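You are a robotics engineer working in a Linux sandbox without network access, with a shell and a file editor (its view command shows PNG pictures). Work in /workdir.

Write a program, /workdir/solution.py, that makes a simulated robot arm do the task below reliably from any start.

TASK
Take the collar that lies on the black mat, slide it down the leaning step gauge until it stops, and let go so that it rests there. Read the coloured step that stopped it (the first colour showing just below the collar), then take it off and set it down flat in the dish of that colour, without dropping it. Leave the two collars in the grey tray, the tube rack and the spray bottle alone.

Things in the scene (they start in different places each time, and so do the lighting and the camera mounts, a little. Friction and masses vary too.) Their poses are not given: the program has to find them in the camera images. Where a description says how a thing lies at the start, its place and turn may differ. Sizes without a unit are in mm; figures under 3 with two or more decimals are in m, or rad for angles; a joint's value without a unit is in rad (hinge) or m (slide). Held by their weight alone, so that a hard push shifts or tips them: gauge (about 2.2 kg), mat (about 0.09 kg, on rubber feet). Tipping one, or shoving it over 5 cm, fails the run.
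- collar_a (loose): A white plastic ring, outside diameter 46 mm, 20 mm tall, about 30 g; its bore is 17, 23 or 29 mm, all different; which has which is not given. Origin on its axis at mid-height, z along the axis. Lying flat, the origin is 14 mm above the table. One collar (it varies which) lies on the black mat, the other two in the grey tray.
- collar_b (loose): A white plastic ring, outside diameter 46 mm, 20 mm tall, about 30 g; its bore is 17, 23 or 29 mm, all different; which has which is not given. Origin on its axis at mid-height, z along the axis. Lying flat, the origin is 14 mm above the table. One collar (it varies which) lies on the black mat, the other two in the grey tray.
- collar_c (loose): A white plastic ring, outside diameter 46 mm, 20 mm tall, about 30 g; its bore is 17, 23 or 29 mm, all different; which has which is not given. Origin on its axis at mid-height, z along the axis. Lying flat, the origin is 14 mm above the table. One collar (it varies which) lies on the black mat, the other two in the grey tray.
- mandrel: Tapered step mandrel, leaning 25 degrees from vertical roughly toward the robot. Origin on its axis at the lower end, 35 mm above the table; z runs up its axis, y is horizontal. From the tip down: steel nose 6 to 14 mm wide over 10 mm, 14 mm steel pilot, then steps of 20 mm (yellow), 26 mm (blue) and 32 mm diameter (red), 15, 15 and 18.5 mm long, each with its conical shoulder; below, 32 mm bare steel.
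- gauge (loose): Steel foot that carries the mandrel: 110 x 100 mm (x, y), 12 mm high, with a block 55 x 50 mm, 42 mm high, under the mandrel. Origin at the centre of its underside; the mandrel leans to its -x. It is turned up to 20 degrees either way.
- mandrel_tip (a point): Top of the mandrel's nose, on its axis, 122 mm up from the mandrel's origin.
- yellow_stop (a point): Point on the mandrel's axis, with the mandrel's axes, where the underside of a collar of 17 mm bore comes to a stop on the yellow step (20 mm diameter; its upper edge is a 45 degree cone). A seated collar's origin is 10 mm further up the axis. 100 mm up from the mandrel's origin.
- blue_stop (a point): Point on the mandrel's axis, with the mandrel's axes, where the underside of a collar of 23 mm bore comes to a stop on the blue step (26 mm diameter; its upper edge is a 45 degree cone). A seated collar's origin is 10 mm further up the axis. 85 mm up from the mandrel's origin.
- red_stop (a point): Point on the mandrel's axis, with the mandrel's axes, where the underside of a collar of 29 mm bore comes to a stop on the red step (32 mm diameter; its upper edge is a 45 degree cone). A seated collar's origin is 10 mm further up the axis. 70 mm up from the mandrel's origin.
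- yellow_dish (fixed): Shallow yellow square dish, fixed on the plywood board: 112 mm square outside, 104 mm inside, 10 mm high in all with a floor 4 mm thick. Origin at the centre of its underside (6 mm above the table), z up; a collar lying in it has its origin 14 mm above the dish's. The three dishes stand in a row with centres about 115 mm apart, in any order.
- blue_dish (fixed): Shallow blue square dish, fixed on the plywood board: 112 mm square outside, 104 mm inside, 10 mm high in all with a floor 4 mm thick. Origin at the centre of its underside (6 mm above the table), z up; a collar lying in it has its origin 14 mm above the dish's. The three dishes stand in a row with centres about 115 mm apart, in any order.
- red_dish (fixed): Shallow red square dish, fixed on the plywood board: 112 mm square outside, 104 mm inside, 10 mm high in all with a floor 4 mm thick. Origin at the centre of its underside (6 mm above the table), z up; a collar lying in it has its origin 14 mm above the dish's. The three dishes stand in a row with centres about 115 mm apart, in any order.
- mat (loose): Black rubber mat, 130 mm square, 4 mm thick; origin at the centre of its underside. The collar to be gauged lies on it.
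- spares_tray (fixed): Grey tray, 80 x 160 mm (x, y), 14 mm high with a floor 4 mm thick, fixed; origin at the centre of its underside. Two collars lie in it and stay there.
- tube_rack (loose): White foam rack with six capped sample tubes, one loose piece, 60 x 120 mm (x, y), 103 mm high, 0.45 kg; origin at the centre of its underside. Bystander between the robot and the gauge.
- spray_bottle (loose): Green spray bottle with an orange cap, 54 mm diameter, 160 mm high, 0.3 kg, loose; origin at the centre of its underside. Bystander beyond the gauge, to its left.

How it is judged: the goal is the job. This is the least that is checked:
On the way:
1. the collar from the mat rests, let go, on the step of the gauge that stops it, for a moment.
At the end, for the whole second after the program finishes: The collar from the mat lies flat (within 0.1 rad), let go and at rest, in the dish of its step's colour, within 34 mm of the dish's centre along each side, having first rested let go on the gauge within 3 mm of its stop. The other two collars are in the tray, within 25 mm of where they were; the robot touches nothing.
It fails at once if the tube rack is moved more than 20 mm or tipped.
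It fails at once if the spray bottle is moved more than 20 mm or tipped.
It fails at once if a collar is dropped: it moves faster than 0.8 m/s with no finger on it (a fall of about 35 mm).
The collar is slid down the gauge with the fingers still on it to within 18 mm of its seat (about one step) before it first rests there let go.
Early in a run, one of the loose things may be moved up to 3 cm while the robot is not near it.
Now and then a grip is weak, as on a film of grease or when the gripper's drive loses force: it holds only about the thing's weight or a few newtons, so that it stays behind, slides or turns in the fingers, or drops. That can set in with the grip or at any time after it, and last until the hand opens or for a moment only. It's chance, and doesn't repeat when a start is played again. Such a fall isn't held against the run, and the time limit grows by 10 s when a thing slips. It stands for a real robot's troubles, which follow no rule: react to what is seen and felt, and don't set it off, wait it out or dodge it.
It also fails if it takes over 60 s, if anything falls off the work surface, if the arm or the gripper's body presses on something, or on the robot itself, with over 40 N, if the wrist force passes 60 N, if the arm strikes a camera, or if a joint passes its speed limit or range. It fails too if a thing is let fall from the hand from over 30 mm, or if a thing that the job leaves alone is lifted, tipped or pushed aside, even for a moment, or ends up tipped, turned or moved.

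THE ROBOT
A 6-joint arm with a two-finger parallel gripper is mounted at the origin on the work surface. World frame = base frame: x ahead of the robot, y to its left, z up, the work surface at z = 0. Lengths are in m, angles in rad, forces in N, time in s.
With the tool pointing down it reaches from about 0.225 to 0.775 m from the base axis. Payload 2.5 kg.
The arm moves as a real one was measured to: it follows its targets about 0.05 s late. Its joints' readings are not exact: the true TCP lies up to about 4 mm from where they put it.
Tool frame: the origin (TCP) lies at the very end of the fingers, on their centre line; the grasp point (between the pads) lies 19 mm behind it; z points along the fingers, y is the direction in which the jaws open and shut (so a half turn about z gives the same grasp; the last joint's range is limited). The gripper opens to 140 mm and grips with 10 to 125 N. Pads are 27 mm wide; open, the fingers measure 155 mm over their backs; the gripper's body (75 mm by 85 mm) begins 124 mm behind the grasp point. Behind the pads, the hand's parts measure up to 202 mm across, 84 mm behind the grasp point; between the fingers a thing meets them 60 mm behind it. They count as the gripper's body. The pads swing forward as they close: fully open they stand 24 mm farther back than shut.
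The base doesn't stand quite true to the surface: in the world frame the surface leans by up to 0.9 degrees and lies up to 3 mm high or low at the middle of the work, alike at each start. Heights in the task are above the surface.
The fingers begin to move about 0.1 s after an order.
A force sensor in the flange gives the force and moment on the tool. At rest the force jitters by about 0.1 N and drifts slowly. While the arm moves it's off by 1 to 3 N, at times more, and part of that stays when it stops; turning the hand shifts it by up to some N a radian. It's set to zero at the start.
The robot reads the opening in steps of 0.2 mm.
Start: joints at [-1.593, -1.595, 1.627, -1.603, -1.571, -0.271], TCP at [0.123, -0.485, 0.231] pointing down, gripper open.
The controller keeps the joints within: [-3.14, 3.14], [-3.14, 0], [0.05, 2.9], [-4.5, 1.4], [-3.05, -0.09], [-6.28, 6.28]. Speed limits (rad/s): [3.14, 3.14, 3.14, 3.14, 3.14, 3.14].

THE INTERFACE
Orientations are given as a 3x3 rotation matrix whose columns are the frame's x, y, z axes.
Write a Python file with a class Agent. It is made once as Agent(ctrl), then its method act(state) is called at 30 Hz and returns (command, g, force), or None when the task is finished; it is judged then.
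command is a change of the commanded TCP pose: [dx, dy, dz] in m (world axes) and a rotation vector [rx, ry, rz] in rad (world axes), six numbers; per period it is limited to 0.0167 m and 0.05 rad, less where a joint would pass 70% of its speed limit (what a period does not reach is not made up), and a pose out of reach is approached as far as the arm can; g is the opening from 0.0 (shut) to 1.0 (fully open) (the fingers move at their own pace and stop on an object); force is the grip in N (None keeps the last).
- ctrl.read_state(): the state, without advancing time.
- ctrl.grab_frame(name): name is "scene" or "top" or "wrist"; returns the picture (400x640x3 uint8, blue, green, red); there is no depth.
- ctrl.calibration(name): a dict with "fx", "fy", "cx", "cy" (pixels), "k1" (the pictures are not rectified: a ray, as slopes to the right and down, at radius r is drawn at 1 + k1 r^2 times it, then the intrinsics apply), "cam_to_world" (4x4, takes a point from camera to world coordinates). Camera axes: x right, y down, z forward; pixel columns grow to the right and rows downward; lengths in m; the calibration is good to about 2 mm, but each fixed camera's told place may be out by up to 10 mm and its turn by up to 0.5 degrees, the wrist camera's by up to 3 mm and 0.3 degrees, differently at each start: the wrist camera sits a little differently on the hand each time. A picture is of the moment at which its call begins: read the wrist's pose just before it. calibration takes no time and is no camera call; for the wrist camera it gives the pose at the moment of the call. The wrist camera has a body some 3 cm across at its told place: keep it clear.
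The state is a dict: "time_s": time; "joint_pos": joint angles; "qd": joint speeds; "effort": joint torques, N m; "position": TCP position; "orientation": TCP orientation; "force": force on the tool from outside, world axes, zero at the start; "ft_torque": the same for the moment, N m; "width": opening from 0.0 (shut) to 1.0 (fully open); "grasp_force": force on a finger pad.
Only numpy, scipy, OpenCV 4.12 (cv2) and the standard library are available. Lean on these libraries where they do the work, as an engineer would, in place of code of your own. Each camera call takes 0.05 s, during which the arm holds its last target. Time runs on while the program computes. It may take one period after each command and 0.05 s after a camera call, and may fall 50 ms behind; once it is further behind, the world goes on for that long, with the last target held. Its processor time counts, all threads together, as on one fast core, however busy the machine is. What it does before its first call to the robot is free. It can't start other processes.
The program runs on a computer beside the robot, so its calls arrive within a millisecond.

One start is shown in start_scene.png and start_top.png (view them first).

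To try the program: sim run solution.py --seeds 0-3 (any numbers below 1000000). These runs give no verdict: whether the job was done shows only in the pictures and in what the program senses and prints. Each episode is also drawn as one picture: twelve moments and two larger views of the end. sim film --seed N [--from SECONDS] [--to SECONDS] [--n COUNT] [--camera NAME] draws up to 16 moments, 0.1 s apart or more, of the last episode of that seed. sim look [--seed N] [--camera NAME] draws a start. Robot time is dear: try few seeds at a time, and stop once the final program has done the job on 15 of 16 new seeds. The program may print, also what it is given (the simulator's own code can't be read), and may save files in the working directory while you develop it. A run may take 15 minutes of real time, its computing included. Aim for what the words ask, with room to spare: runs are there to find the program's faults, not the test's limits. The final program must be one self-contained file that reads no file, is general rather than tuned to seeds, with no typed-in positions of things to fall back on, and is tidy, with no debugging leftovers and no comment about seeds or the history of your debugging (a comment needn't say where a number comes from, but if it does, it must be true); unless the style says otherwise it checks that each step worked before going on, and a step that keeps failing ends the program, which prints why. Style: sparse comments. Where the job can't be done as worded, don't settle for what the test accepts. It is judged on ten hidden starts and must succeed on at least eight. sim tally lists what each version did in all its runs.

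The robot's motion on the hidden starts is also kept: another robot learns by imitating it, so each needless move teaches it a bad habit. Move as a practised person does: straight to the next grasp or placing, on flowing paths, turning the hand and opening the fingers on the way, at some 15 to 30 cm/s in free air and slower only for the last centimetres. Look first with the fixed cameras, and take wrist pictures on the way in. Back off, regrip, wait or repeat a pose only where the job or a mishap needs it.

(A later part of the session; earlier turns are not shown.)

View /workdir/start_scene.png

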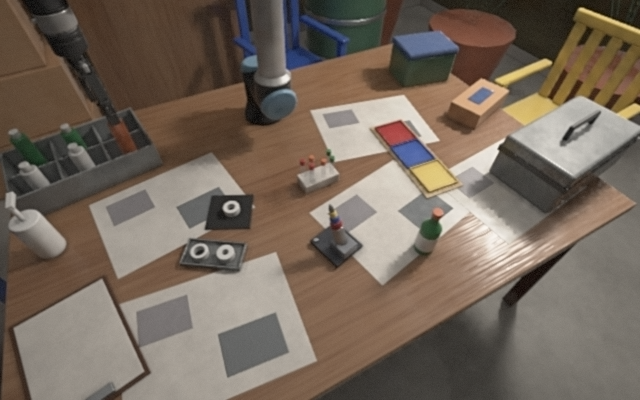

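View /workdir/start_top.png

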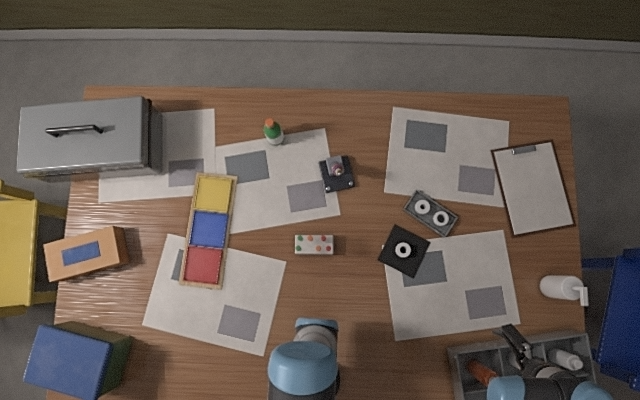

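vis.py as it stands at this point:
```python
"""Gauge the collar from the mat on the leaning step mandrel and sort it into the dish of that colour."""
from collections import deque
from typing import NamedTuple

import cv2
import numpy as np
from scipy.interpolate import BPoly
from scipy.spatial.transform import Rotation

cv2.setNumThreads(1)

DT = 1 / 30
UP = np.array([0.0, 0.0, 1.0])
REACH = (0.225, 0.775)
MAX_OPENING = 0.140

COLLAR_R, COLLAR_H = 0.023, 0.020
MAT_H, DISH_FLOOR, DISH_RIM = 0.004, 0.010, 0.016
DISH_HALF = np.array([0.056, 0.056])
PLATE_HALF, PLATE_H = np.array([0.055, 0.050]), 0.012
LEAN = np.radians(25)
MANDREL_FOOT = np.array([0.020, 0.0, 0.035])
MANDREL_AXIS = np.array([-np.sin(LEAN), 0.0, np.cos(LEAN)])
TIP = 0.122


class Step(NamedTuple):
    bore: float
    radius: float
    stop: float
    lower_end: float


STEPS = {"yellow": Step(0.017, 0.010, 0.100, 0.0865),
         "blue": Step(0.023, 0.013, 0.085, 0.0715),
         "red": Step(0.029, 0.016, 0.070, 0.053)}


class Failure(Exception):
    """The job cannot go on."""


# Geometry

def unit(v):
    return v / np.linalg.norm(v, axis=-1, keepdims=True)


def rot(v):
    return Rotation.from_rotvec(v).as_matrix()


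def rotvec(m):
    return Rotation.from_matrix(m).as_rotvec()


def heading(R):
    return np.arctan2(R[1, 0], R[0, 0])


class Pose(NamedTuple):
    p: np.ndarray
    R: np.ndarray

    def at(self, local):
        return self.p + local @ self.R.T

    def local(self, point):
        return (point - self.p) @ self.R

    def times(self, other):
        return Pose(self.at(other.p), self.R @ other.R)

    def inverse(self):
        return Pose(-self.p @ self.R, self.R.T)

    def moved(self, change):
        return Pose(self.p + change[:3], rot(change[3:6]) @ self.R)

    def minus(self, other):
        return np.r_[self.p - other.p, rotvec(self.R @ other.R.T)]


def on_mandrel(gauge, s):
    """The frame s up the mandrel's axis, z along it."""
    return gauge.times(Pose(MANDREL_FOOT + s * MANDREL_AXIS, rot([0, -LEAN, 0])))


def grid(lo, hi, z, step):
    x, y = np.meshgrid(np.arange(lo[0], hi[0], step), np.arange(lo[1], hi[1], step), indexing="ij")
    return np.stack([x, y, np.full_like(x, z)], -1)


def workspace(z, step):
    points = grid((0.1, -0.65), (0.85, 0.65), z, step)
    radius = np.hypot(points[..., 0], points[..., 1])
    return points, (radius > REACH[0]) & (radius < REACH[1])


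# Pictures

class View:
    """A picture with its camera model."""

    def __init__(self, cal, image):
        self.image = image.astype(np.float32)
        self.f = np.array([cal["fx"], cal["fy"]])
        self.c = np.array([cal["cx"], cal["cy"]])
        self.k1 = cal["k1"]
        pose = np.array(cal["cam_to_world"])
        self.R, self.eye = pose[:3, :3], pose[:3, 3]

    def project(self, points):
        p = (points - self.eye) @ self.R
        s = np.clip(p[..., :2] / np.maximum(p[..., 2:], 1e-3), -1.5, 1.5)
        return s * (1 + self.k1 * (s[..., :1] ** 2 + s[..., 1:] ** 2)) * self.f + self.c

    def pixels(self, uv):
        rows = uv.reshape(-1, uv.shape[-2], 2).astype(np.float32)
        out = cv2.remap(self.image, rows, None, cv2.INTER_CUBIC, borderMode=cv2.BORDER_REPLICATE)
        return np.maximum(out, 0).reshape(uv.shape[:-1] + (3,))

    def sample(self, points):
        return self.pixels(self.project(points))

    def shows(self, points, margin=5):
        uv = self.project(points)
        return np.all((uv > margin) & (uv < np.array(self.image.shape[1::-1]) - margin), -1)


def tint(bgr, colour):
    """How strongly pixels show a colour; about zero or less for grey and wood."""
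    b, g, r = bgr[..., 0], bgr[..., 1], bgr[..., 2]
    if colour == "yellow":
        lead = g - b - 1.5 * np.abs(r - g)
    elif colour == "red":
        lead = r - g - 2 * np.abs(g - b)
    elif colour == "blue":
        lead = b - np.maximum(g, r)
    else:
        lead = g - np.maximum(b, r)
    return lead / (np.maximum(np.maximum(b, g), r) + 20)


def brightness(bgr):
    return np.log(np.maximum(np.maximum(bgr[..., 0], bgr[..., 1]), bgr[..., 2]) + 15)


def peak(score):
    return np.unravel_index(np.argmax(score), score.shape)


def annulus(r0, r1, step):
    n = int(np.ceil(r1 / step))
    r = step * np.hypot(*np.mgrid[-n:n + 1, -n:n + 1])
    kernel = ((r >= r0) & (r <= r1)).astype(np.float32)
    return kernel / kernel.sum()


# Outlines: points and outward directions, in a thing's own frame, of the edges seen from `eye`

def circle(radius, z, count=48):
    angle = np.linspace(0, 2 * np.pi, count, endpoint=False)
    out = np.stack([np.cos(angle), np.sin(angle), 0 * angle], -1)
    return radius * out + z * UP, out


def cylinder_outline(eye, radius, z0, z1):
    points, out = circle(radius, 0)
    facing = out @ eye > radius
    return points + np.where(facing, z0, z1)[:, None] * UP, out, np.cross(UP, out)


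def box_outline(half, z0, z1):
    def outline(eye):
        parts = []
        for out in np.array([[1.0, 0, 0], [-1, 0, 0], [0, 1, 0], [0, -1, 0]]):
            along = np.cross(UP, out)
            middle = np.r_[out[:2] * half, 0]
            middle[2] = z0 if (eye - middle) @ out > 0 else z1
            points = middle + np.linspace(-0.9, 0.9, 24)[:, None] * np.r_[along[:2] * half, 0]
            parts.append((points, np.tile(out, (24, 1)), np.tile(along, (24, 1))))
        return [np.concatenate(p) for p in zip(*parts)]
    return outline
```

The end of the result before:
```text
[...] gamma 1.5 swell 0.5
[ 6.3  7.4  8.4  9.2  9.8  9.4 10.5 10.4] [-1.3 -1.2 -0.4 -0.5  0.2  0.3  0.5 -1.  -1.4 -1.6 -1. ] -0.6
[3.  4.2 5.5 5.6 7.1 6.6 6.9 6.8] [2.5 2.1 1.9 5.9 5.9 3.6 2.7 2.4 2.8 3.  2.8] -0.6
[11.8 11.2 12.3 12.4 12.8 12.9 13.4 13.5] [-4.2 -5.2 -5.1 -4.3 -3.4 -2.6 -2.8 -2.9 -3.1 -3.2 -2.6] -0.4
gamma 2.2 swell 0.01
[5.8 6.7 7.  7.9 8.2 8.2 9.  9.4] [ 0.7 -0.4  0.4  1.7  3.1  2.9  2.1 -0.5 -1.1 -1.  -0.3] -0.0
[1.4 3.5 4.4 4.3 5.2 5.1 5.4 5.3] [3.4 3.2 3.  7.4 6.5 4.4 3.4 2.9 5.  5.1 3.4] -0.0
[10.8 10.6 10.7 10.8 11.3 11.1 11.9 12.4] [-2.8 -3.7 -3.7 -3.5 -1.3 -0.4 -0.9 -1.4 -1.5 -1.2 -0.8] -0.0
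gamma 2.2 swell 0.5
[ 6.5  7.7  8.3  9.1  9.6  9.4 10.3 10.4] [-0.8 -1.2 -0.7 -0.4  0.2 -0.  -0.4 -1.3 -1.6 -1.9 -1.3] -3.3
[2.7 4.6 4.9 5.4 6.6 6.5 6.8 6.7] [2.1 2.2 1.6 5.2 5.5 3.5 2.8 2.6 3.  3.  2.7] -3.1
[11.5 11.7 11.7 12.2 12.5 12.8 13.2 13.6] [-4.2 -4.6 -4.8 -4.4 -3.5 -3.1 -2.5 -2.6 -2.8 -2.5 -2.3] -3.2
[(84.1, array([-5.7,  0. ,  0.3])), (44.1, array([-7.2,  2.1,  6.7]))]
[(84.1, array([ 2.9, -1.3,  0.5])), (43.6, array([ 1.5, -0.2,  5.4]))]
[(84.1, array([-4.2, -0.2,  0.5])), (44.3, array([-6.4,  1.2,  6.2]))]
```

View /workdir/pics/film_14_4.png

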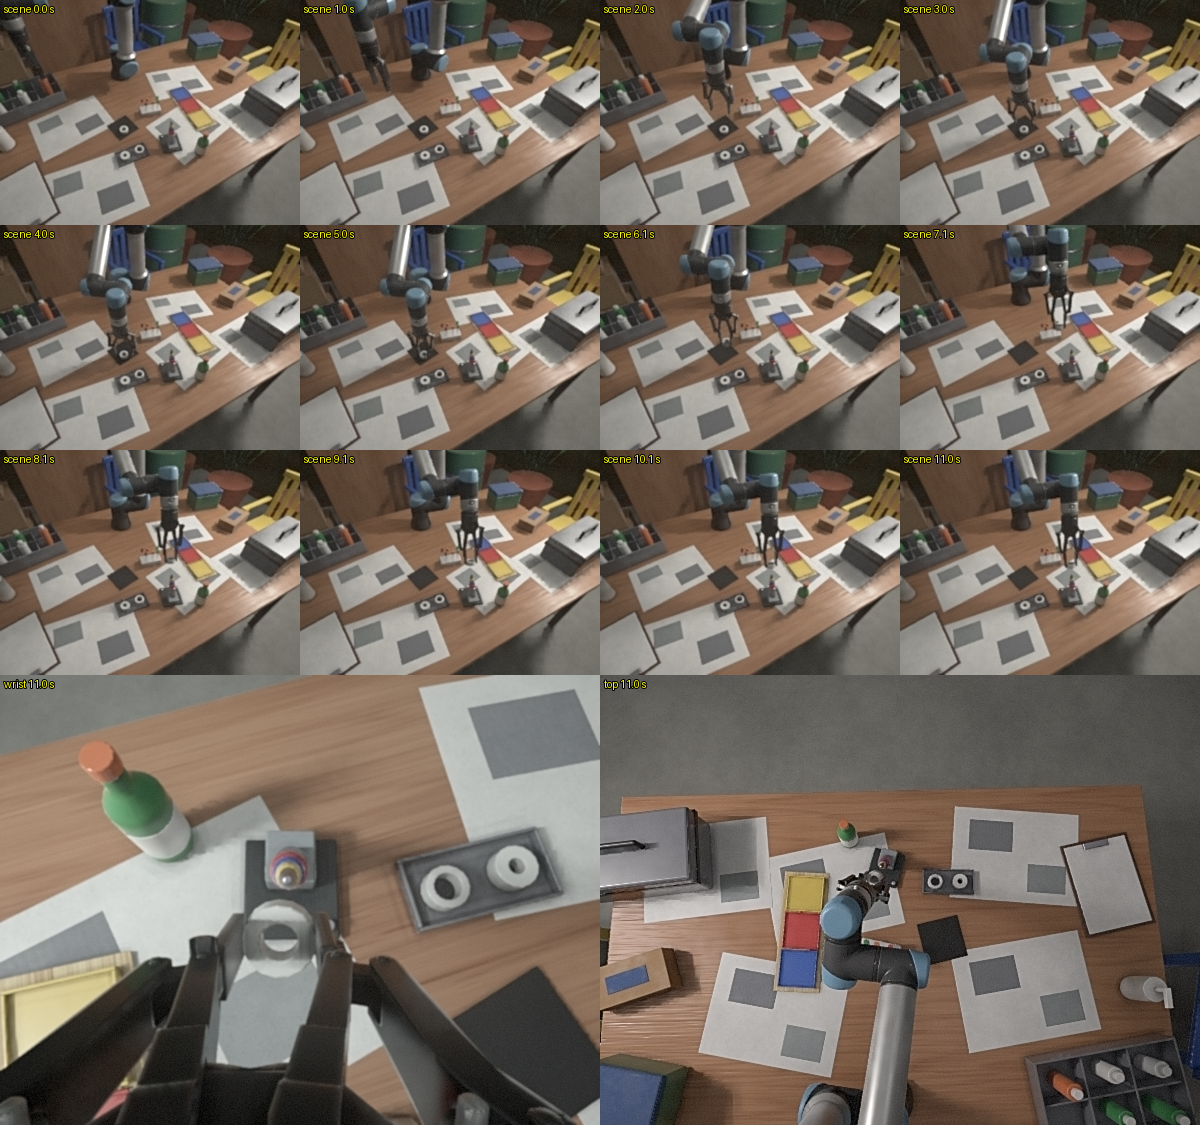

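```bash
cd /workdir; python3 - <<'E'
s=open('vis.py').read()
head=s[:s.index('# Outlines:')]
head=head.replace('''TIP = 0.122

''','''TIP = 0.122

GRIP_FORCE = 30.0
OPENING, RELEASE_OPENING = 0.070, 0.062
CRUISE, THREADING, CREEP = 0.28, 0.045, 0.009
CLEAR_HEIGHT = 0.19
MAX_MISHAPS = 6

''',1).replace('''    """The job cannot go on."""
''','''    """The job cannot go on."""


class Mishap(Exception):
    """A step went wrong but can be tried again."""
''').replace('''class Pose(''','''def bearing(point):
    return np.arctan2(point[1], point[0])


def tool_frame(yaw, lean=0.0):
    """Fingers down, camera towards `yaw`, the wrist leaning the other way."""
    return rot(UP * yaw) @ rot([0, -lean, 0]) @ np.diag([1.0, -1.0, -1.0])


def spread(*sigmas, frame=np.eye(3)):
    """Covariance of a pose from its shifts and turns along the axes of `frame`."""
    axes = np.kron(np.eye(2), frame)
    return axes @ np.diag(np.square(sigmas)) @ axes.T


class Pose(''')
open('solution.py','w').write(head+'''def remoteness(points, others):
    return np.linalg.norm(points[..., None, :2] - np.asarray(others)[:, :2], axis=-1).min(-1)


# Edge models: for an eye in the thing's frame, lists of (points, anticlockwise tangents, contrast measure)

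def any_contrast(profiles):
    return np.linalg.norm(np.gradient(profiles, axis=1), axis=-1) / 150


def darker_inside(profiles):
    return np.gradient(brightness(profiles), axis=1)


def colour_change(inner, outer=None):
    def contrast(profiles):
        return sum(sign * np.gradient(np.maximum(tint(profiles, colour), 0), axis=1)
                   for sign, colour in ((-2, inner), (2, outer)) if colour)
    return contrast


ANGLES = np.linspace(0, 2 * np.pi, 48, endpoint=False)
RADIAL = np.stack([np.cos(ANGLES), np.sin(ANGLES), 0 * ANGLES], -1)
AROUND = np.cross(UP, RADIAL)


def box_edges(half, bottom, top, contrast):
    def edges(eye):
        parts = []
        for out, along in zip(RADIAL[::12], AROUND[::12]):
            middle = out * (*half, 0)
            middle[2] = bottom if (eye - middle) @ out > 0 else top
            points = middle + np.linspace(-0.9, 0.9, 24)[:, None] * along * (*half, 0)
            parts.append((points, np.tile(along, (24, 1)), contrast))
        return parts
    return edges


def mandrel_edges(eye):
    def outline(radius, bottom, top):
        height = np.where(RADIAL @ eye > radius, bottom, top)
        return radius * RADIAL + height[:, None] * UP, AROUND

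    parts = [(*outline(0.007, 0.1015, 0.112), colour_change(None, "yellow"))]
    for (colour, step), below in zip(STEPS.items(), ("blue", "red", None)):
        parts.append((*outline(step.radius, step.lower_end, step.stop - 0.0015), colour_change(colour, below)))
    return parts


def collar_edges(bore):
    def edges(eye):
        near = np.copysign(COLLAR_H / 2, eye[2])
        sight = unit(eye)
        wall = RADIAL @ sight > 0.15
        rim, hole = COLLAR_R * RADIAL, bore / 2 * RADIAL
        parts = [(rim[wall] - near * UP, AROUND[wall])]
        if abs(sight[2]) > 0.25:
            exit_point = hole[:, :2] + (eye - hole)[:, :2] * 2 * near / (eye[2] + near)
            through = np.linalg.norm(exit_point, axis=1) < bore / 2 - 0.002
            parts += [(rim + near * UP, AROUND), (hole + near * UP, -AROUND),
                      (hole[through] - near * UP, -AROUND[through])]
        else:
            parts.append((rim[wall] + near * UP, AROUND[wall]))
        if abs(sight[2]) < 0.8:
            length = np.linspace(-0.4, 0.4, 10)[:, None] * COLLAR_H * UP
            side = COLLAR_R * unit(np.cross(UP, sight))
            parts += [(sign * side + length, np.tile(sign * UP, (10, 1))) for sign in (-1, 1)]
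        return [(*part, any_contrast) for part in parts if len(part[0])]
    return edges


def trace(view, parts, pose):
    """World points, pixels and outward pixel normals of an edge model."""
    points = pose.at(np.concatenate([part[0] for part in parts]))
    tangents = np.concatenate([part[1] for part in parts]) @ pose.R.T
    uv = view.project(points)
    along = view.project(points + 1e-4 * tangents) - uv
    return points, uv, unit(along[:, ::-1] * (-1, 1) + 1e-12)


class Fit(NamedTuple):
    pose: Pose
    cov: np.ndarray
    support: float


def fit_edges(view, edges, prior, cov, reaches=(4, 3, 2), swell=0.05, last_row=np.inf):
    """Kalman update of a pose from the edges found near the model's; `swell` is their common bias in pixels."""
    pose = prior
    stiffness = np.zeros((7, 7))
    stiffness[:6, :6], stiffness[6, 6] = np.linalg.inv(cov), swell ** -2
    for reach in reaches:
        parts = edges(pose.local(view.eye))
        points, uv, normal = trace(view, parts, pose)
        t = np.arange(-reach - 1, reach + 1.1, 0.5)
        profiles = view.pixels(uv[:, None] + t[:, None] * normal[:, None])
        profiles = np.split(profiles, np.cumsum([len(part[0]) for part in parts])[:-1])
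        strength = np.concatenate([part[2](profile) for part, profile in zip(parts, profiles)])
        k = 2 + np.argmax((strength * (1 - 0.4 * (t / reach) ** 2))[:, 2:-2], 1)
        a, b, c = (strength[np.arange(len(k)), k + i] for i in (-1, 0, 1))
        offset = t[k] + 0.5 * np.clip((c - a) / np.maximum(2 * (2 * b - a - c), 1e-6), -1, 1)
        seen = view.shows(points) & (uv[:, 1] < last_row)
        weight = trust = seen * np.clip(b / 0.05, 0, 1) ** 2
        slope = 1e4 * np.stack([((view.project(points + 1e-4 * e) - uv) * normal).sum(1) for e in np.eye(3)], 1)
        J = np.c_[slope, np.cross(points - pose.p, slope), np.ones(len(k))]
        pull = stiffness @ np.r_[prior.minus(pose), 0]
        for _ in range(4):
            information = J.T @ (J * weight[:, None]) + stiffness
            change = np.linalg.solve(information, J.T @ (weight * offset) + pull)
            miss = offset - J @ change
            weight = trust / (1 + (miss / (0.3 * reach)) ** 2)
        pose = pose.moved(change)
    support = (seen & (b > 0.02) & (np.abs(miss) < 0.8)).sum() / max(seen.sum(), 0.4 * len(seen))
    return Fit(pose, np.linalg.inv(information)[:6, :6], support)


# Searches

def find_dishes(top):
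    points, reachable = workspace(0.012, 0.004)
    flat = top.sample(points)
    masks = {colour: (tint(flat, colour) > 0.1).astype(np.float32) for colour in STEPS}
    scores = {colour: reachable * (2 * cv2.blur(mask, (27, 27)) - cv2.blur(mask, (45, 45)) * (45 / 27) ** 2)
              for colour, mask in masks.items()}
    in_a_row = np.min([cv2.dilate(score, np.ones((125, 125), np.uint8)) for score in scores.values()], axis=0)
    centres = {}
    for colour, score in scores.items():
        i, j = peak(score * np.maximum(in_a_row, 0))
        if score[i, j] < 0.3:
            raise Failure(f"the {colour} dish is not in sight")
        window = np.s_[max(i - 18, 0):i + 19, max(j - 18, 0):j + 19]
        centres[colour] = points[window][masks[colour][window] > 0].mean(0) * (1, 1, 0)
    row = np.linalg.svd(np.array(list(centres.values())) - np.mean(list(centres.values()), 0))[2][0]
    return {colour: Pose(centre, rot(UP * bearing(row))) for colour, centre in centres.items()}


def find_collars(top):
    """The three white rings, first the one on the darkest ground."""
    step = 0.003
    points, reachable = workspace(MAT_H + COLLAR_H, step)
    value = brightness(top.sample(points))
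    ring, bore, rim, ground = (cv2.filter2D(value, -1, annulus(r0, r1, step))
                               for r0, r1 in ((0.015, 0.020), (0, 0.006), (0.027, 0.033), (0.027, 0.045)))
    ringness = (ring - np.maximum(bore, rim)) * reachable
    peaks = np.argwhere((ringness == cv2.dilate(ringness, np.ones((15, 15), np.uint8))) & (ringness > 0.35))
    peaks = sorted(map(tuple, peaks), key=lambda ij: -ringness[ij])[:3]
    if len(peaks) < 3:
        raise Failure("the three collars are not in sight")
    return [points[ij] - UP * COLLAR_H / 2 for ij in sorted(peaks, key=lambda ij: ground[ij] - ring[ij])]


def find_steps(view, places, R):
    """Of the gauge places given, the one where the three coloured steps show best, and how well."""
    def showing(places, colour, turns):
        step = STEPS[colour]
        frame = on_mandrel(Pose(np.zeros(3), R), step.stop - 0.004)
        facing = unit(frame.local(view.eye - places) * (1, 1, 0))
        arc = np.stack([facing @ rot(UP * turn) for turn in turns], 1)
        return tint(view.sample(places[:, None] + frame.at(step.radius * arc)), colour).mean(1)

    blue = np.concatenate([showing(part, "blue", [0]) for part in np.array_split(places, len(places) // 20000 + 1)])
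    places = places[blue >= min(0.03, blue.max())][:20000]
    shown = np.array([showing(places, colour, np.linspace(-1, 1, 5)) for colour in STEPS])
    score = shown.min(0) + 0.3 * np.minimum(shown, 0.15).mean(0)
    return places[np.argmax(score)], score.max()


def find_gauge(scene, top, dishes):
    points, reachable = workspace(0.0, 0.003)
    places = points[reachable]
    rough, _ = find_steps(scene, places[remoteness(places, [dish.p for dish in dishes]) > 0.1], np.eye(3))
    step = 0.0025
    points = grid(rough - 0.125, rough + 0.125, PLATE_H, step)
    value = brightness(top.sample(points))
    cell = grid((-0.08, -0.08), (0.081, 0.081), 0, step)
    matches = []
    for yaw in np.radians(np.arange(-28, 29, 2)):
        edge = (np.abs(cell @ rot(UP * yaw)[:, :2]) - PLATE_HALF).max(-1)
        inside, outside = np.abs(edge + 0.004) < 0.004, np.abs(edge - 0.004) < 0.004
        kernel = outside / outside.sum() - inside / inside.sum()
        match = cv2.matchTemplate(value, kernel.astype(np.float32), cv2.TM_CCORR)
        centre = points[tuple(np.add(peak(match), len(cell) // 2))]
        matches.append((match.max(), Pose(centre * (1, 1, 0), rot(UP * yaw))))
    score, pose = max(matches, key=lambda m: m[0])
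    if score < 0.12:
        raise Failure("the gauge is not in sight")
    return pose


def find_tall_things(top, dishes):
    """Points on the tube caps and the bottle."""
    points, _ = workspace(0.1, 0.006)
    flat = top.sample(points)
    points = points[(tint(flat, "green") > 0.1) | (tint(flat, "red") > 0.15)]
    on_table = top.eye + (points - top.eye) * top.eye[2] / (top.eye[2] - 0.1)
    return points[remoteness(on_table, [dish.p for dish in dishes]) > 0.085]


def match_collar(view, guesses, radius, avoid=None):
    """The best of the (pose, bore) guesses, each slid up to `radius` across the line of sight, and its score."""
    centre = guesses[0][0].p
    depth = (centre - view.eye) @ view.R[:, 2]
    reach, half = (int(view.f[0] * r / depth) + 1 for r in (radius, 0.05))
    middle = view.project(centre).round()
    span = np.arange(-reach - half, reach + half + 1)
    patch = cv2.GaussianBlur(view.pixels(middle + np.stack(np.meshgrid(span, span), -1)), (0, 0), 0.8)
    gx, gy = (cv2.Sobel(patch, -1, *order, scale=1 / 8) for order in ((1, 0), (0, 1)))
    # Doubling the angle makes an edge's direction independent of which side is brighter.
    field = np.stack([(gx * gx - gy * gy).sum(-1), 2 * (gx * gy).sum(-1)], -1)
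    field = cv2.GaussianBlur(field / ((gx * gx + gy * gy).sum(-1, keepdims=True) + 40), (0, 0), 0.8)
    du, dv = np.meshgrid(span[half:-half], span[half:-half])
    best = (-np.inf, None, None)
    for pose, bore in guesses:
        _, uv, normal = trace(view, collar_edges(bore)(pose.local(view.eye)), pose)
        kernel = np.zeros((2 * half + 1, 2 * half + 1, 2), np.float32)
        u, v = np.clip((uv - middle).round().astype(int) + half, 0, 2 * half).T
        np.add.at(kernel, (v, u), np.c_[normal[:, 0] ** 2 - normal[:, 1] ** 2, 2 * normal.prod(1)] / len(u))
        score = cv2.matchTemplate(field, kernel, cv2.TM_CCORR)
        rays = pose.p - view.eye + np.stack([du, dv], -1) / view.f * depth @ view.R[:, :2].T
        places = view.eye + rays * (pose.p - view.eye)[2] / rays[..., 2:]
        if avoid is not None:
            score[remoteness(places, avoid) < 0.035] = -1
        ij = peak(score)
        if score[ij] > best[0]:
            best = (score[ij], Pose(places[ij], pose.R), bore)
    return best


def looks_white(view, pose):
    body = np.median(view.sample(pose.at(0.019 * RADIAL + np.copysign(0.007, pose.local(view.eye)[2]) * UP)), 0)
    return body.min() > max(70, 0.72 * body.max())


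def search_for_collar(view, near, radius, bore, spares):
    """A fallen collar, lying flat or on its side, or None."""
    found = []
    offsets = np.arange(-radius, radius + 0.001, 0.06)
    for place in (near * (1, 1, 0) + (x, y, 0) for x in offsets for y in offsets):
        if not view.shows(place):
            continue
        flat = [(Pose(place + UP * 0.014, np.eye(3)), bore)]
        on_side = [(Pose(place + UP * 0.026, rot(UP * yaw) @ rot([0, np.pi / 2, 0])), bore)
                   for yaw in np.linspace(0, np.pi, 18, endpoint=False)]
        for guesses in (flat, on_side):
            score, pose, _ = match_collar(view, guesses, 0.035, spares)
            if score > 0.3 and looks_white(view, pose):
                fit = fit_edges(view, collar_edges(bore), pose, spread(0.01, 0.01, 0.005, 0.1, 0.1, 0.1))
                found.append((score + fit.support, fit.pose))
    score, pose = max(found, key=lambda f: f[0], default=(0, None))
    return pose if score > 0.95 else None


def find_newcomer(top, earlier):
    """Where a pale thing of a collar's size is that none of the earlier pictures shows."""
    step = 0.003
    points, _ = workspace(0.02, step)
    now = top.sample(points)
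    changes = []
    for view in earlier:
        ratio = np.log((now + 15) / (view.sample(points) + 15))
        ratio = cv2.GaussianBlur(ratio, (0, 0), 1) - cv2.blur(ratio, (41, 41))
        changes.append(np.minimum(np.abs(ratio).max(-1), 0.25))
    change = np.min(changes, 0)
    inside, around = (cv2.filter2D(change, -1, annulus(r0, r1, step)) for r0, r1 in ((0, 0.023), (0.04, 0.055)))
    pale = cv2.dilate(cv2.blur(now.min(-1), (3, 3)), np.ones((7, 7), np.uint8)) > 120
    score = (inside - around) * pale
    return points[peak(score)] if score.max() > 0.025 else None


def read_step(scene, collar):
    return None


# Motion

def plan_path(start, goal, leave, arrive, end_speed):
    """Poses, one a period, on a straight lead-out, a curve and a straight lead-in; and the distance left at each."""
    a, b = start.p + leave, goal.p + arrive
    across = np.linalg.norm((b - a)[:2])

    def handle(end, lead):
        rise = np.clip((CLEAR_HEIGHT - end[2]) * min(across / 0.1, 1), min(0.3 * across, 0.05), 0.2)
        return end + (unit(lead) if lead.any() else UP) * rise

    first = handle(a, leave) if leave.any() or a[2] < CLEAR_HEIGHT else a + (b - a) * (0.4, 0.4, 0)
    u = np.linspace(0, 1, 200)
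    curve = BPoly(np.array([a, first, handle(b, arrive), b])[:, None], [0, 1])(u)
    points = np.vstack([np.linspace(start.p, a, 30), curve, np.linspace(b, goal.p, 30)])
    s = np.r_[0, np.cumsum(np.linalg.norm(np.diff(points, axis=0), axis=1))]
    turn = goal.minus(start)[3:]
    turn_from, turn_over = s[29], max(s[229] - s[29], 1e-3)

    even = np.linspace(0, max(s[-1], 1e-3), 200)
    ds = even[1]
    path = np.stack([np.interp(even, s, x) for x in points.T], 1)
    phase = np.clip((even - turn_from) / turn_over, 0, 1)
    turned = phase * phase * (3 - 2 * phase)
    bend = np.linalg.norm(np.gradient(np.gradient(path, ds, axis=0), ds, axis=0), axis=1)
    speed = np.minimum(CRUISE, np.sqrt(1.3 / (bend + 1e-6)))
    speed = np.minimum(speed, 1.1 / (np.linalg.norm(turn) * np.gradient(turned, ds) + 1e-6))
    speed[0], speed[-1] = 0, end_speed
    ahead = even - even[:, None]
    speed = np.sqrt((speed ** 2 + 2 * np.where(ahead > 0, 0.45, 0.7) * np.abs(ahead)).min(1))
    times = np.r_[0, np.cumsum(2 * ds / (speed[1:] + speed[:-1]))]
    ticks = np.linspace(0, times[-1], int(times[-1] / DT) + 2)
    done = np.interp(ticks, times, even)
    offsets = np.c_[path - start.p, turned[:, None] * turn]
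    return np.stack([np.interp(done, even, x) for x in offsets.T], 1), even[-1] - done


class Agent:
    def __init__(self, ctrl):
        self.ctrl = ctrl
        self.script = self.job()
        self.state = self.target = None
        self.last_step = np.zeros(6)
        self.forces = deque(maxlen=4)
        self.opening = OPENING
        self.bore = None
        self.held = None
        self.threaded = False
        self.colour = None

    def act(self, state):
        self.state = state
        self.forces.append(np.array(state["force"]))
        before = self.target = self.target or self.tool()
        try:
            next(self.script)
        except StopIteration:
            return None
        except Failure as failure:
            print(f"Giving up: {failure}.")
            return None
        step = self.target.minus(before)
        step /= max(1, np.linalg.norm(step[:3]) / 0.015, np.linalg.norm(step[3:]) / 0.045)
        self.target, self.last_step = before.moved(step), step
        return step, self.opening / MAX_OPENING, GRIP_FORCE

    def job(self):
        self.survey()
        for _ in range(MAX_MISHAPS):
            try:
                yield from self.work()
                print(f"The collar lies in the {self.colour} dish.")
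                return
            except Mishap as mishap:
                print(f"{self.state['time_s']:.1f} s: {mishap}.")
                yield from self.recover()
        raise Failure("too many steps went wrong")

    def work(self):
        while not self.delivered():
            if self.held is None:
                yield from self.regrip() if self.threaded else self.pick()
            elif self.askew():
                yield from self.lay_on_mat()
            elif self.colour is None:
                yield from self.slide_on()
                yield from self.let_rest()
            else:
                yield from self.deliver()

    # Senses

    def tool(self):
        return Pose(np.array(self.state["position"]), np.array(self.state["orientation"]))

    def width(self):
        return self.state["width"] * MAX_OPENING

    def look(self, camera):
        self.state = self.ctrl.read_state()
        return View(self.ctrl.calibration(camera), self.ctrl.grab_frame(camera))

    def survey(self):
        top = self.look("top")
        self.home, self.earlier = self.target, [top]
        self.dishes = find_dishes(top)
        self.mat, *self.spares = find_collars(top)
        self.collar = Pose(self.mat, np.eye(3))
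        self.fallen = False
        self.gauge = find_gauge(self.look("scene"), top, self.dishes.values())
        self.gauge_cov = None
        self.tall_things = find_tall_things(top, self.dishes.values())

    def see_collar(self, view):
        """Update the pose of the collar lying ahead of the fingers."""
        bores = [self.bore] if self.fallen else [step.bore for step in STEPS.values()]
        score, pose, bore = match_collar(view, [(self.collar, bore) for bore in bores], 0.05, self.spares)
        tilt = 0.1 if self.fallen else 0.005
        fit = fit_edges(view, collar_edges(bore), pose, spread(0.01, 0.01, 0.005, tilt, tilt, tilt))
        if score < 0.35 or fit.support < 0.45:
            return False
        self.collar, self.bore = fit.pose, bore
        return True

    def see_gauge(self, view):
        """Update the gauge's pose: its place from the coloured steps, its turn from the foot."""
        last_row = self.finger_row(view)
        places = grid(self.gauge.p - 0.05, self.gauge.p + 0.05, self.gauge.p[2], 0.0012).reshape(-1, 3)
        place, score = find_steps(view, places, self.gauge.R)
        if score < 0.06:
            return False
        gauge, cov = self.gauge, self.gauge_cov
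        if cov is None or np.linalg.norm(place - gauge.p) > 0.006:
            gauge, cov = Pose(place, gauge.R), spread(0.01, 0.01, 0.004, 0.001, 0.001, 0.001)
        plate = fit_edges(view, box_edges(PLATE_HALF, 0, PLATE_H, darker_inside), gauge,
                          spread(0.004, 0.004, 0.003, 0.001, 0.001, 0.05), (6, 3, 2), 1, last_row)
        turn = heading(plate.pose.R) if plate.support > 0.4 else heading(gauge.R)
        mandrel = on_mandrel(Pose(gauge.p, rot(UP * turn)), 0)
        mandrel = Pose(on_mandrel(gauge, 0.085).p - 0.085 * mandrel.R[:, 2], mandrel.R)
        drift = spread(0.0015, 0.0015, 0.001, 1e-4, 1e-4, 1e-4)
        fit = fit_edges(view, mandrel_edges, mandrel, cov + drift, swell=0.5, last_row=last_row)
        if fit.support < 0.2:
            return False
        self.gauge = Pose(fit.pose.p - rot(UP * turn) @ MANDREL_FOOT, rot(UP * turn))
        self.gauge_cov = fit.cov
        return True

    def see_dish(self, view):
        edges = box_edges(DISH_HALF, 0.006, DISH_RIM, colour_change(self.colour))
        fit = fit_edges(view, edges, self.dishes[self.colour], spread(0.015, 0.015, 0.004, 0.003, 0.003, 0.04),
                        (20, 8, 3, 2), 0.3, self.finger_row(view))
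        if fit.support > 0.4:
            self.dishes[self.colour] = fit.pose

    def finger_row(self, view):
        """The picture row from which on the fingers and the held collar hide things."""
        return view.project(self.tool().at(np.array([COLLAR_R, 0, 0.005])))[1]

    def see_held(self, view):
        """Notice if the collar has slid or turned in the fingers, and go by its new pose."""
        tool = self.tool()
        expected = tool.times(self.held)
        edges = collar_edges(self.bore)
        cov = spread(0.004, 0.001, 0.004, 0.01, 0.15, 0.01, frame=tool.R)
        fit = fit_edges(view, edges, expected, cov, swell=0.5)
        change = fit.pose.minus(expected)
        shift = np.linalg.norm(np.cross(change[:3], unit(expected.p - view.eye)))
        if fit.support > 0.45 and shift < 0.001 and abs(change[3:] @ tool.R[:, 1]) < 0.1:
            return
        guesses = [(expected.moved(np.r_[slide * tool.R[:, 2], pitch * tool.R[:, 1]]), self.bore)
                   for slide in (0, 0.008) for pitch in np.linspace(-1.5, 1.5, 13)]
        second = fit_edges(view, edges, match_collar(view, guesses, 0.012)[1], cov, swell=0.5)
        fit = max(fit, second, key=lambda f: f.support)
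        if fit.support > 0.45:
            self.held, self.doubt = tool.inverse().times(fit.pose), 0.007
            if self.askew():
                raise Mishap("the collar has shifted too far in the fingers")

    def held_pitch(self):
        """The turn of the held collar's axis about the jaws' direction, within a quarter turn either way."""
        axis = self.held.R[:, 2]
        return (np.arctan2(axis[0], axis[2]) + np.pi / 2) % np.pi - np.pi / 2

    def askew(self):
        return abs(self.held_pitch()) > 0.3 or self.held.p[2] > 0.006

    def holding(self):
        return 0.036 < self.width() < 0.052

    def flat(self):
        return abs(self.collar.R[2, 2]) > np.cos(0.6)

    def delivered(self):
        if self.held or self.threaded or self.colour is None:
            return False
        place = self.dishes[self.colour].local(self.collar.p)
        return np.abs(place[:2]).max() < 0.024 and self.flat()

    # Moves

    def wait(self, seconds):
        for _ in range(round(seconds / DT)):
            yield

    def check_grip(self):
        if self.held and not self.holding():
            raise Mishap("the collar has left the fingers")

    def travel(self, goal, leave, arrive, end_speed=0.0, watch=None, looks=()):
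        """Go to goal(), which watch() may revise from wrist pictures taken at the distances `looks` from the
        end (from the start if negative)."""
        start, planned = self.target, goal()
        offsets, left = plan_path(start, planned, leave, arrive, end_speed)
        looks = sorted((d if d > 0 else left[0] + d for d in looks if abs(d) < left[0] + 0.03), reverse=True)
        shift, rate = np.zeros(6), np.zeros(6)
        rest_force = np.mean(self.forces, 0)
        tick = 0.0
        while tick < len(left) - 1:
            self.check_grip()
            if np.linalg.norm(self.forces[-1] - rest_force) > 25:
                raise Mishap("the hand has met something")
            remaining = left[int(tick)]
            if looks and remaining <= looks[0]:
                looks = [d for d in looks[1:] if d < remaining - 0.01]
                watch(self.look("wrist"), not looks)
            error = goal().minus(planned) - shift
            rate += (70 * error - 15 * rate) * DT
            shift += rate * DT
            tick += 1 / (1 + (np.linalg.norm(error[:3]) / (0.4 * remaining + 0.001)) ** 4)
            offset = np.array([np.interp(tick, np.arange(len(left)), x) for x in offsets.T])
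            self.target = start.moved(offset).moved(shift)
            yield

    def brake(self):
        step = self.last_step
        while np.linalg.norm(step[:3]) > 3e-4:
            step = 0.65 * step
            self.target = self.target.moved(step)
            yield

    def feel(self, direction, distance, doubt, speed):
        """Advance, yielding sideways, until stopped; creep from `doubt` before `distance`. Whether it was stopped."""
        start = self.target.p
        zero = np.mean(self.forces, 0)
        best, stalled = 0.0, 0
        for tick in range(round(8 / DT)):
            self.check_grip()
            if tick < 4:
                zero = np.mean(self.forces, 0)
            force = self.forces[-1] - zero
            push = -force @ direction
            side = force + push * direction
            sideways = np.linalg.norm(side)
            done = (self.target.p - start) @ direction
            if done > distance + doubt + 0.004:
                return False
            if push > 2.5:
                advance = -0.0003 * (push - 3.5)
                stalled += 1
            else:
                advance = np.clip(CREEP + 5 * (distance - doubt - done), CREEP, speed) / (1 + (sideways / 4) ** 2)
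                zero = zero + 0.05 * np.clip(force, -1, 1)
            if done > best + 0.0005:
                best, stalled = done, 0
            if stalled >= 5 and push < 8:
                return True
            give = 0.0008 * side * max(0, 1 - 1.2 / (sideways + 1e-9))
            self.target = Pose(self.target.p + (advance * direction + give) * DT, self.target.R)
            yield
        return True

    def close(self):
        self.opening = 0.0
        yield from self.wait(0.2)
        for _ in range(15):
            if self.state["grasp_force"] > 0.7 * GRIP_FORCE or self.width() < 0.03:
                break
            yield
        if not self.holding() or self.state["grasp_force"] < 0.5 * GRIP_FORCE:
            raise Mishap("the grip did not take")

    def release(self):
        self.collar = self.tool().times(self.held) if self.held else self.collar
        self.held, self.opening = None, RELEASE_OPENING
        for _ in range(20):
            if self.width() > 0.055:
                return
            yield
        raise Failure("the fingers do not open")

    def roomy_yaw(self, place, preferred):
        """The hand's turn nearest to `preferred` that keeps fingers and knuckles clear of the things about."""
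        foot = self.gauge.at(np.concatenate([part[0] for part in box_edges(PLATE_HALF, 0, 0, None)(UP)]))
        mandrel = np.array([on_mandrel(self.gauge, s).p for s in (0, TIP / 2, TIP)])
        things = ((self.tall_things, 0.055, 0.07), (mandrel, 0.055, 0.06), (foot, 0.035, 0.025),
                  (np.array(self.spares), 0.035, 0.06))

        def cost(yaw):
            jaws = rot(UP * yaw)[:, 1]
            crowding = sum(max(0, room - remoteness(points, place + np.outer(np.linspace(-1, 1, 9), half * jaws))
                               .min(initial=1)) for points, half, room in things)
            return crowding + 0.012 * abs(yaw - preferred)

        return min(preferred + np.radians(np.arange(-80, 81, 10)), key=cost)

    def hand_for(self, centre, yaw, lean=0.0, pitch=None):
        """The tool pose that puts the held collar at `centre`, its axis leaning by `lean`."""
        pitch = self.held_pitch() if pitch is None else pitch
        R = tool_frame(yaw, lean) @ rot([0, -pitch, 0])
        return Pose(centre - R @ self.held.p, R)

    def way_out(self):
        """The straight move that frees the hand from where it is."""
        tip = on_mandrel(self.gauge, TIP)
        place = tip.local(self.target.p)
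        if np.hypot(*place[:2]) < 0.02 and -0.075 < place[2] < 0.012:
            return tip.R[:, 2] * (0.014 - place[2])
        return UP * np.clip(0.04 - self.target.p[2], 0, 0.03)

    # Steps

    def pick(self):
        if self.flat():
            yaw = self.roomy_yaw(self.collar.p, (bearing(self.collar.p) + heading(self.gauge.R)) / 2)
        else:
            yaw = bearing(self.collar.R[:, 2] * np.sign(self.collar.R[:, 2] @ self.collar.p))
        seen = [self.fallen]

        def goal():
            p = self.collar.p
            # On the mat the nominal height tempers the camera's own offset.
            height = p[2] + 0.004 if self.fallen else 0.6 * p[2] + 0.4 * (MAT_H + COLLAR_H / 2) - 0.005
            return Pose(np.r_[p[:2], height], tool_frame(yaw))

        def watch(view, last):
            seen.append(self.see_collar(view))
            if last and not any(seen):
                raise Mishap("the collar is not where it was")

        self.opening = OPENING
        yield from self.travel(goal, self.way_out(), UP * 0.04, CREEP * self.fallen, watch, (0.19, 0.11, 0.04))
        if self.fallen:
            if (yield from self.feel(-UP, 0.003, 0.0, CREEP)):
                yield from self.travel(lambda p=self.target.p + UP * 0.004: Pose(p, self.target.R), 0 * UP, 0 * UP)
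        else:
            self.mat = self.collar.p
            self.gauge = Pose(np.r_[self.gauge.p[:2], 0.7 * (self.mat[2] - MAT_H - COLLAR_H / 2)], self.gauge.R)
        yield from self.close()
        self.take_hold(self.collar)
        if not self.fallen:
            self.earlier.append(self.look("top"))

    def take_hold(self, collar):
        """Measure where the closed jaws have centred the collar."""
        view, tool = self.look("wrist"), self.tool()
        cov = spread(0.002, 0.004, 0.002 if self.fallen else 0.0004, 0.005, 0.1 if self.fallen else 0.005, 0.005,
                     frame=tool.R)
        fit = fit_edges(view, collar_edges(self.bore), collar, cov, (6, 3, 2))
        self.held = tool.inverse().times(fit.pose if fit.support > 0.35 else collar)
        self.doubt = 0.006 if self.fallen else 0.003

    def slide_on(self):
        gap = 0.012
        seen = []

        def goal():
            above = on_mandrel(self.gauge, TIP + gap + COLLAR_H / 2)
            return self.hand_for(above.p, heading(self.gauge.R), LEAN)

        def watch(view, last):
            self.see_held(view)
            if view.shows(on_mandrel(self.gauge, 0.08).p, 30):
                seen.append(self.see_gauge(view))
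            if last and not any(seen[-2:]):
                raise Mishap("the wrist camera does not make out the gauge")

        axis = on_mandrel(self.gauge, 0).R[:, 2]
        yield from self.travel(goal, self.way_out(), axis * 0.025, THREADING, watch, (-0.015, 0.21, 0.125, 0.055))
        axis = on_mandrel(self.gauge, 0).R[:, 2]
        stop = next(step.stop for step in STEPS.values() if step.bore == self.bore)
        stopped = yield from self.feel(-axis, TIP + gap - stop, self.doubt, THREADING)
        if stopped and self.height_on_gauge(self.tool().times(self.held)) > stop + 0.008:
            raise Mishap("the collar has stuck above its step")

    def height_on_gauge(self, collar):
        return on_mandrel(self.gauge, 0).local(collar.p)[2] - COLLAR_H / 2

    def let_rest(self):
        yield from self.release()
        self.threaded = True
        yield from self.wait(0.6)
        self.look("scene")
        self.look("wrist")
        self.colour = next(colour for colour, step in STEPS.items() if step.bore == self.bore)
        yield from self.wait(0.1)

    def regrip(self):
        yield from self.close()
        self.held = self.tool().inverse().times(self.collar)
        self.threaded = False

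    def set_down(self, goal, gap, doubt, watch=None, looks=()):
        yield from self.travel(goal, self.way_out(), UP * 0.035, THREADING, watch, looks)
        yield from self.feel(-UP, gap, doubt, THREADING)
        yield from self.release()
        above = Pose(self.target.p + UP * 0.06, self.target.R)
        yield from self.travel(lambda: above, UP * 0.03, 0 * UP)

    def deliver(self):
        gap = 0.016
        yaw = self.roomy_yaw(self.dishes[self.colour].p, bearing(self.dishes[self.colour].p) / 2)

        def goal():
            return self.hand_for(self.dishes[self.colour].p + UP * (DISH_FLOOR + COLLAR_H / 2 + gap), yaw)

        def watch(view, last):
            self.see_held(view)
            self.see_dish(view)

        yield from self.set_down(goal, gap, self.doubt + 0.002, watch, (0.11, 0.04))
        if not self.see_collar(self.look("wrist")) or not self.delivered():
            raise Mishap("the collar does not lie flat in its dish")

    def recover(self):
        yield from self.brake()
        self.look("wrist")
        yield from self.wait(1)
        self.look("wrist"), self.look("top"), self.look("scene")
        raise Failure("no recovery yet")
''')
E
cat > mk.py <<'E'
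import sys
extra=open(sys.argv[1]).read() if len(sys.argv)>1 else ''
open('dev.py','w').write(open('solution.py').read()+'''
import pickle, os, time
np.set_printoptions(precision=1, suppress=True, linewidth=200)
Base = Agent
_fit = fit_edges
FITS = []
def fit_edges(*a, **k):
    f = _fit(*a, **k); FITS.append(round(float(f.support), 2)); return f
class Agent(Base):
    def __init__(s, c):
        super().__init__(c); s.log=[]; s.pics=[]; s.notes=[]; s.cpu=[]
    def say(s,*a):
        m='%.2f '%s.state['time_s']+' '.join(map(str,a))+' '+str(FITS[-8:]); FITS.clear(); s.notes.append(m)
    def look(s, n):
        s.state=s.ctrl.read_state(); cal=s.ctrl.calibration(n); im=s.ctrl.grab_frame(n)
        s.pics.append((n,s.state,cal,im,dict(collar=s.collar and tuple(s.collar),bore=s.bore,gauge=tuple(s.gauge),held=s.held and tuple(s.held),threaded=s.threaded,spares=s.spares,dish=s.colour and tuple(s.dishes[s.colour]),colour=s.colour) if hasattr(s,'gauge') else None)); return View(cal,im)
    def act(s, st):
        t=time.process_time(); r=super().act(st); s.cpu.append(time.process_time()-t)
        s.log.append((st,s.target.p,s.target.R,s.opening))
        if r is None or st['time_s']>58:
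            name='L/r%d.pkl'%(time.time()*1000%1e8); print(name,'cpu',np.sort(s.cpu)[-4:]*1e3)
            pickle.dump((s.log,s.pics,s.notes),open(name,'wb'))
            if VERBOSE: print('\\n'.join(s.notes))
            return None
        return r
    def see_collar(s,v):
        r=super().see_collar(v); s.say('collar',r,s.collar.p*1e3,s.bore); return r
    def see_gauge(s,v):
        r=super().see_gauge(v); s.say('gauge',r,on_mandrel(s.gauge,.1).p*1e3,round(np.degrees(heading(s.gauge.R)),1)); return r
    def see_dish(s,v):
        r=super().see_dish(v); s.say('dish',s.dishes[s.colour].p*1e3); return r
    def see_held(s,v):
        h=s.held
        try: super().see_held(v)
        finally: s.say('held' if h is s.held else 'HELD CHANGED',s.held.p*1e3,round(np.degrees(s.held_pitch()),1))
    def feel(s,d,dist,doubt,*a):
        p=s.target.p; n=len(s.log); z=np.mean(s.forces,0)
        r=yield from super().feel(d,dist,doubt,*a)
        m=s.target.p-p; F=np.array([l[0]['force'] for l in s.log[n:]])-z
        s.say('FEEL',r,'over',round((m@d-dist)*1e3,1),'side',(m-(m@d)*d)@s.target.R*1e3,'peak',np.abs(F@s.target.R).max(0),'t',round(len(F)/30,1)); return r
VERBOSE=True
'''+extra)
E
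python3 mk.py; sim run dev.py --seeds 0-3
```

```text
seed 0: ran (14.53 s)
  peaks (forces smoothed over 0.04 s; joint_speed as a share of its limit): {'wrist_N': 7.49, 'joint_speed': 0.23}
  printed:
    The collar lies in the blue dish.
    L/r14799268.pkl cpu [ 24.9  33.1  79.7 112.3]
    1.27 collar True [ 369.2 -275.4   10.4] 0.023 [0.9]
    1.62 collar True [ 368.6 -275.6    9.5] 0.023 [0.9]
    1.97 collar True [ 368.4 -275.9   10.5] 0.023 [0.96]
    2.98 held [-0.2  0.1 -3.4] -0.2 [0.82, 0.77]
    3.93 held [-0.2  0.1 -3.4] -0.2 [0.77]
    3.93 gauge True [553.4 -14.6 123.7] -20.8 [0.51, 0.34]
    4.32 held [-0.2  0.1 -3.4] -0.2 [0.73]
    4.32 gauge True [553.3 -15.2 124.9] -19.5 [0.54, 0.3]
    4.63 held [-0.2  0.1 -3.4] -0.2 [0.73]
    4.63 gauge True [553.1 -15.9 125.3] -19.4 [0.66, 0.49]
    7.28 FEEL True over 3.9 side [-0.1 -0.  -0. ] peak [2.1 1.4 7.6] t 2.2 []
    10.02 HELD CHANGED [-1.8  0.3 -4.6] 2.0 [0.75, 0.72]
    10.02 dish [430.  289.6   4.9] [1.0]
    10.37 held [-1.8  0.3 -4.6] 2.0 [0.77]
    10.37 dish [430.  290.    4.7] [1.0]
    12.35 FEEL True over 4.0 side [ 0.  0. -0.] peak [1.6 1.  6.4] t 1.6 []
    13.18 collar True [430.  290.   18.5] 0.023 [0.91]
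seed 1: ran (14.7 s)
  peaks (forces smoothed over 0.04 s; joint_speed as a share of its limit): {'wrist_N': 6.34, 'joint_speed': 0.24}
  printed:
    The collar lies in the yellow dish.
    L/r14800660.pkl cpu [ 23.9  28.6  81.9 124.2]
    1.10 collar True [ 358.  -356.7   10.2] 0.017 [0.83]
    1.48 collar True [ 356.8 -356.5   10.3] 0.017 [0.82]
    1.83 collar True [ 356.3 -356.3   10.2] 0.017 [0.89]
    2.85 held [-0.4 -2.6 -3.2] -0.4 [0.77, 0.81]
    4.23 held [-0.4 -2.6 -3.2] -0.4 [0.6]
    4.23 gauge True [550.6  68.5 123.3] 17.5 [0.78, 0.38]
    4.62 held [-0.4 -2.6 -3.2] -0.4 [0.53]
    4.62 gauge True [550.4  67.9 124.5] 17.7 [0.83, 0.3]
    4.93 held [-0.4 -2.6 -3.2] -0.4 [0.64]
    4.93 gauge True [550.6  68.2 125. ] 18.3 [0.72, 0.42]
    7.02 FEEL True over 2.3 side [-0.1 -0.1 -0. ] peak [1.5 3.  6.4] t 1.6 []
    9.78 HELD CHANGED [-4.3 -2.4  3.1] 2.1 [0.5, 0.65]
    9.78 dish [329.4 327.    2.7] [0.91]
    10.13 held [-4.3 -2.4  3.1] 2.1 [0.86]
    10.13 dish [329.5 326.3   5.6] [0.88]
    12.52 FEEL False over 9.3 side [0. 0. 0.] peak [1.2 1.  1.1] t 2.0 []
    13.35 collar True [330.4 327.1  16.1] 0.017 [0.78]
seed 2: ran (14.17 s)
  peaks (forces smoothed over 0.04 s; joint_speed as a share of its limit): {'wrist_N': 6.09, 'joint_speed': 0.22}
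  printed:
    The collar lies in the yellow dish.
    L/r14807918.pkl cpu [ 28.8  31.3  78.  124.1]
    1.00 collar True [ 345.5 -432.    10.8] 0.017 [0.78]
    1.35 collar True [ 345.  -431.6    7.9] 0.017 [0.89]
    1.70 collar True [ 344.6 -431.3    8.5] 0.017 [0.96]
    2.72 held [-0.4  0.2 -2.5] -0.1 [0.82, 0.85]
    4.00 held [-0.4  0.2 -2.5] -0.1 [0.6]
    4.00 gauge True [620.  -79.3 120. ] -16.8 [0.71, 0.4]
    4.38 held [-0.4  0.2 -2.5] -0.1 [0.72]
    4.38 gauge True [619.8 -79.7 120.1] -16.4 [0.59, 0.34]
    4.70 held [-0.4  0.2 -2.5] -0.1 [0.7]
    4.70 gauge True [619.2 -80.6 120.6] -16.6 [0.52, 0.51]
    6.65 FEEL True over 1.0 side [-0.1 -0.  -0. ] peak [1.9 1.4 6.6] t 1.5 []
    9.65 HELD CHANGED [-3.1  0.   0.4] 1.0 [0.76, 0.7]
    9.65 dish [449.6 324.8  -3. ] [0.93]
    10.00 held [-3.1  0.   0.4] 1.0 [0.82]
    10.00 dish [449.7 323.7  -5.1] [0.98]
    11.98 FEEL True over 4.3 side [ 0. -0. -0.] peak [1.2 0.8 9.1] t 1.6 []
    12.82 collar True [450.4 323.9  15.2] 0.017 [0.86]
seed 3: ran (13.7 s)
  peaks (forces smoothed over 0.04 s; joint_speed as a share of its limit): {'wrist_N': 5.79, 'joint_speed': 0.2}
  printed:
    The collar lies in the blue dish.
    L/r14799688.pkl cpu [ 25.7  29.3  79.8 122.4]
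    1.73 collar True [ 475.2 -173.5   13.4] 0.023 [0.89]
    2.08 collar True [ 475.  -172.8   12. ] 0.023 [0.79]
    2.43 collar True [ 475.1 -173.    13.5] 0.023 [0.95]
    3.45 held [-0.  -0.2 -4.5] -0.2 [0.81, 0.78]
    3.97 held [-0.  -0.2 -4.5] -0.2 [0.74]
    3.97 gauge True [613.3 -10.7 123.4] 3.0 [0.64, 0.4]
    4.38 held [-0.  -0.2 -4.5] -0.2 [0.77]
    4.38 gauge True [612.8 -11.  123.3] 3.8 [0.46, 0.33]
    4.70 held [-0.  -0.2 -4.5] -0.2 [0.67]
    4.70 gauge True [613.  -10.9 123.6] 2.9 [0.62, 0.54]
    6.75 FEEL True over -0.9 side [-0. -0. -0.] peak [1.9 1.7 5.9] t 1.6 []
    9.62 held [ 0.2  0.  -4.7] -0.2 [0.73]
    9.62 dish [541.5 343.5  -4.3] [0.98]
    9.97 HELD CHANGED [-0.8 -0.5 -4.7] 2.2 [0.78, 0.77]
    9.97 dish [541.2 345.4   3.1] [1.0]
    11.52 FEEL True over -0.0 side [-0.  0.  0.] peak [1.2 0.9 7.2] t 1.1 []
    12.35 collar True [541.2 344.9  20.6] 0.023 [0.86]
seed 0 drawn, picture: /workdir/pics/film_19_0.png
seed 1 drawn, picture: /workdir/pics/film_19_1.png
seed 2 drawn, picture: /workdir/pics/film_19_2.png
seed 3 drawn, picture: /workdir/pics/film_19_3.png
4 run
```

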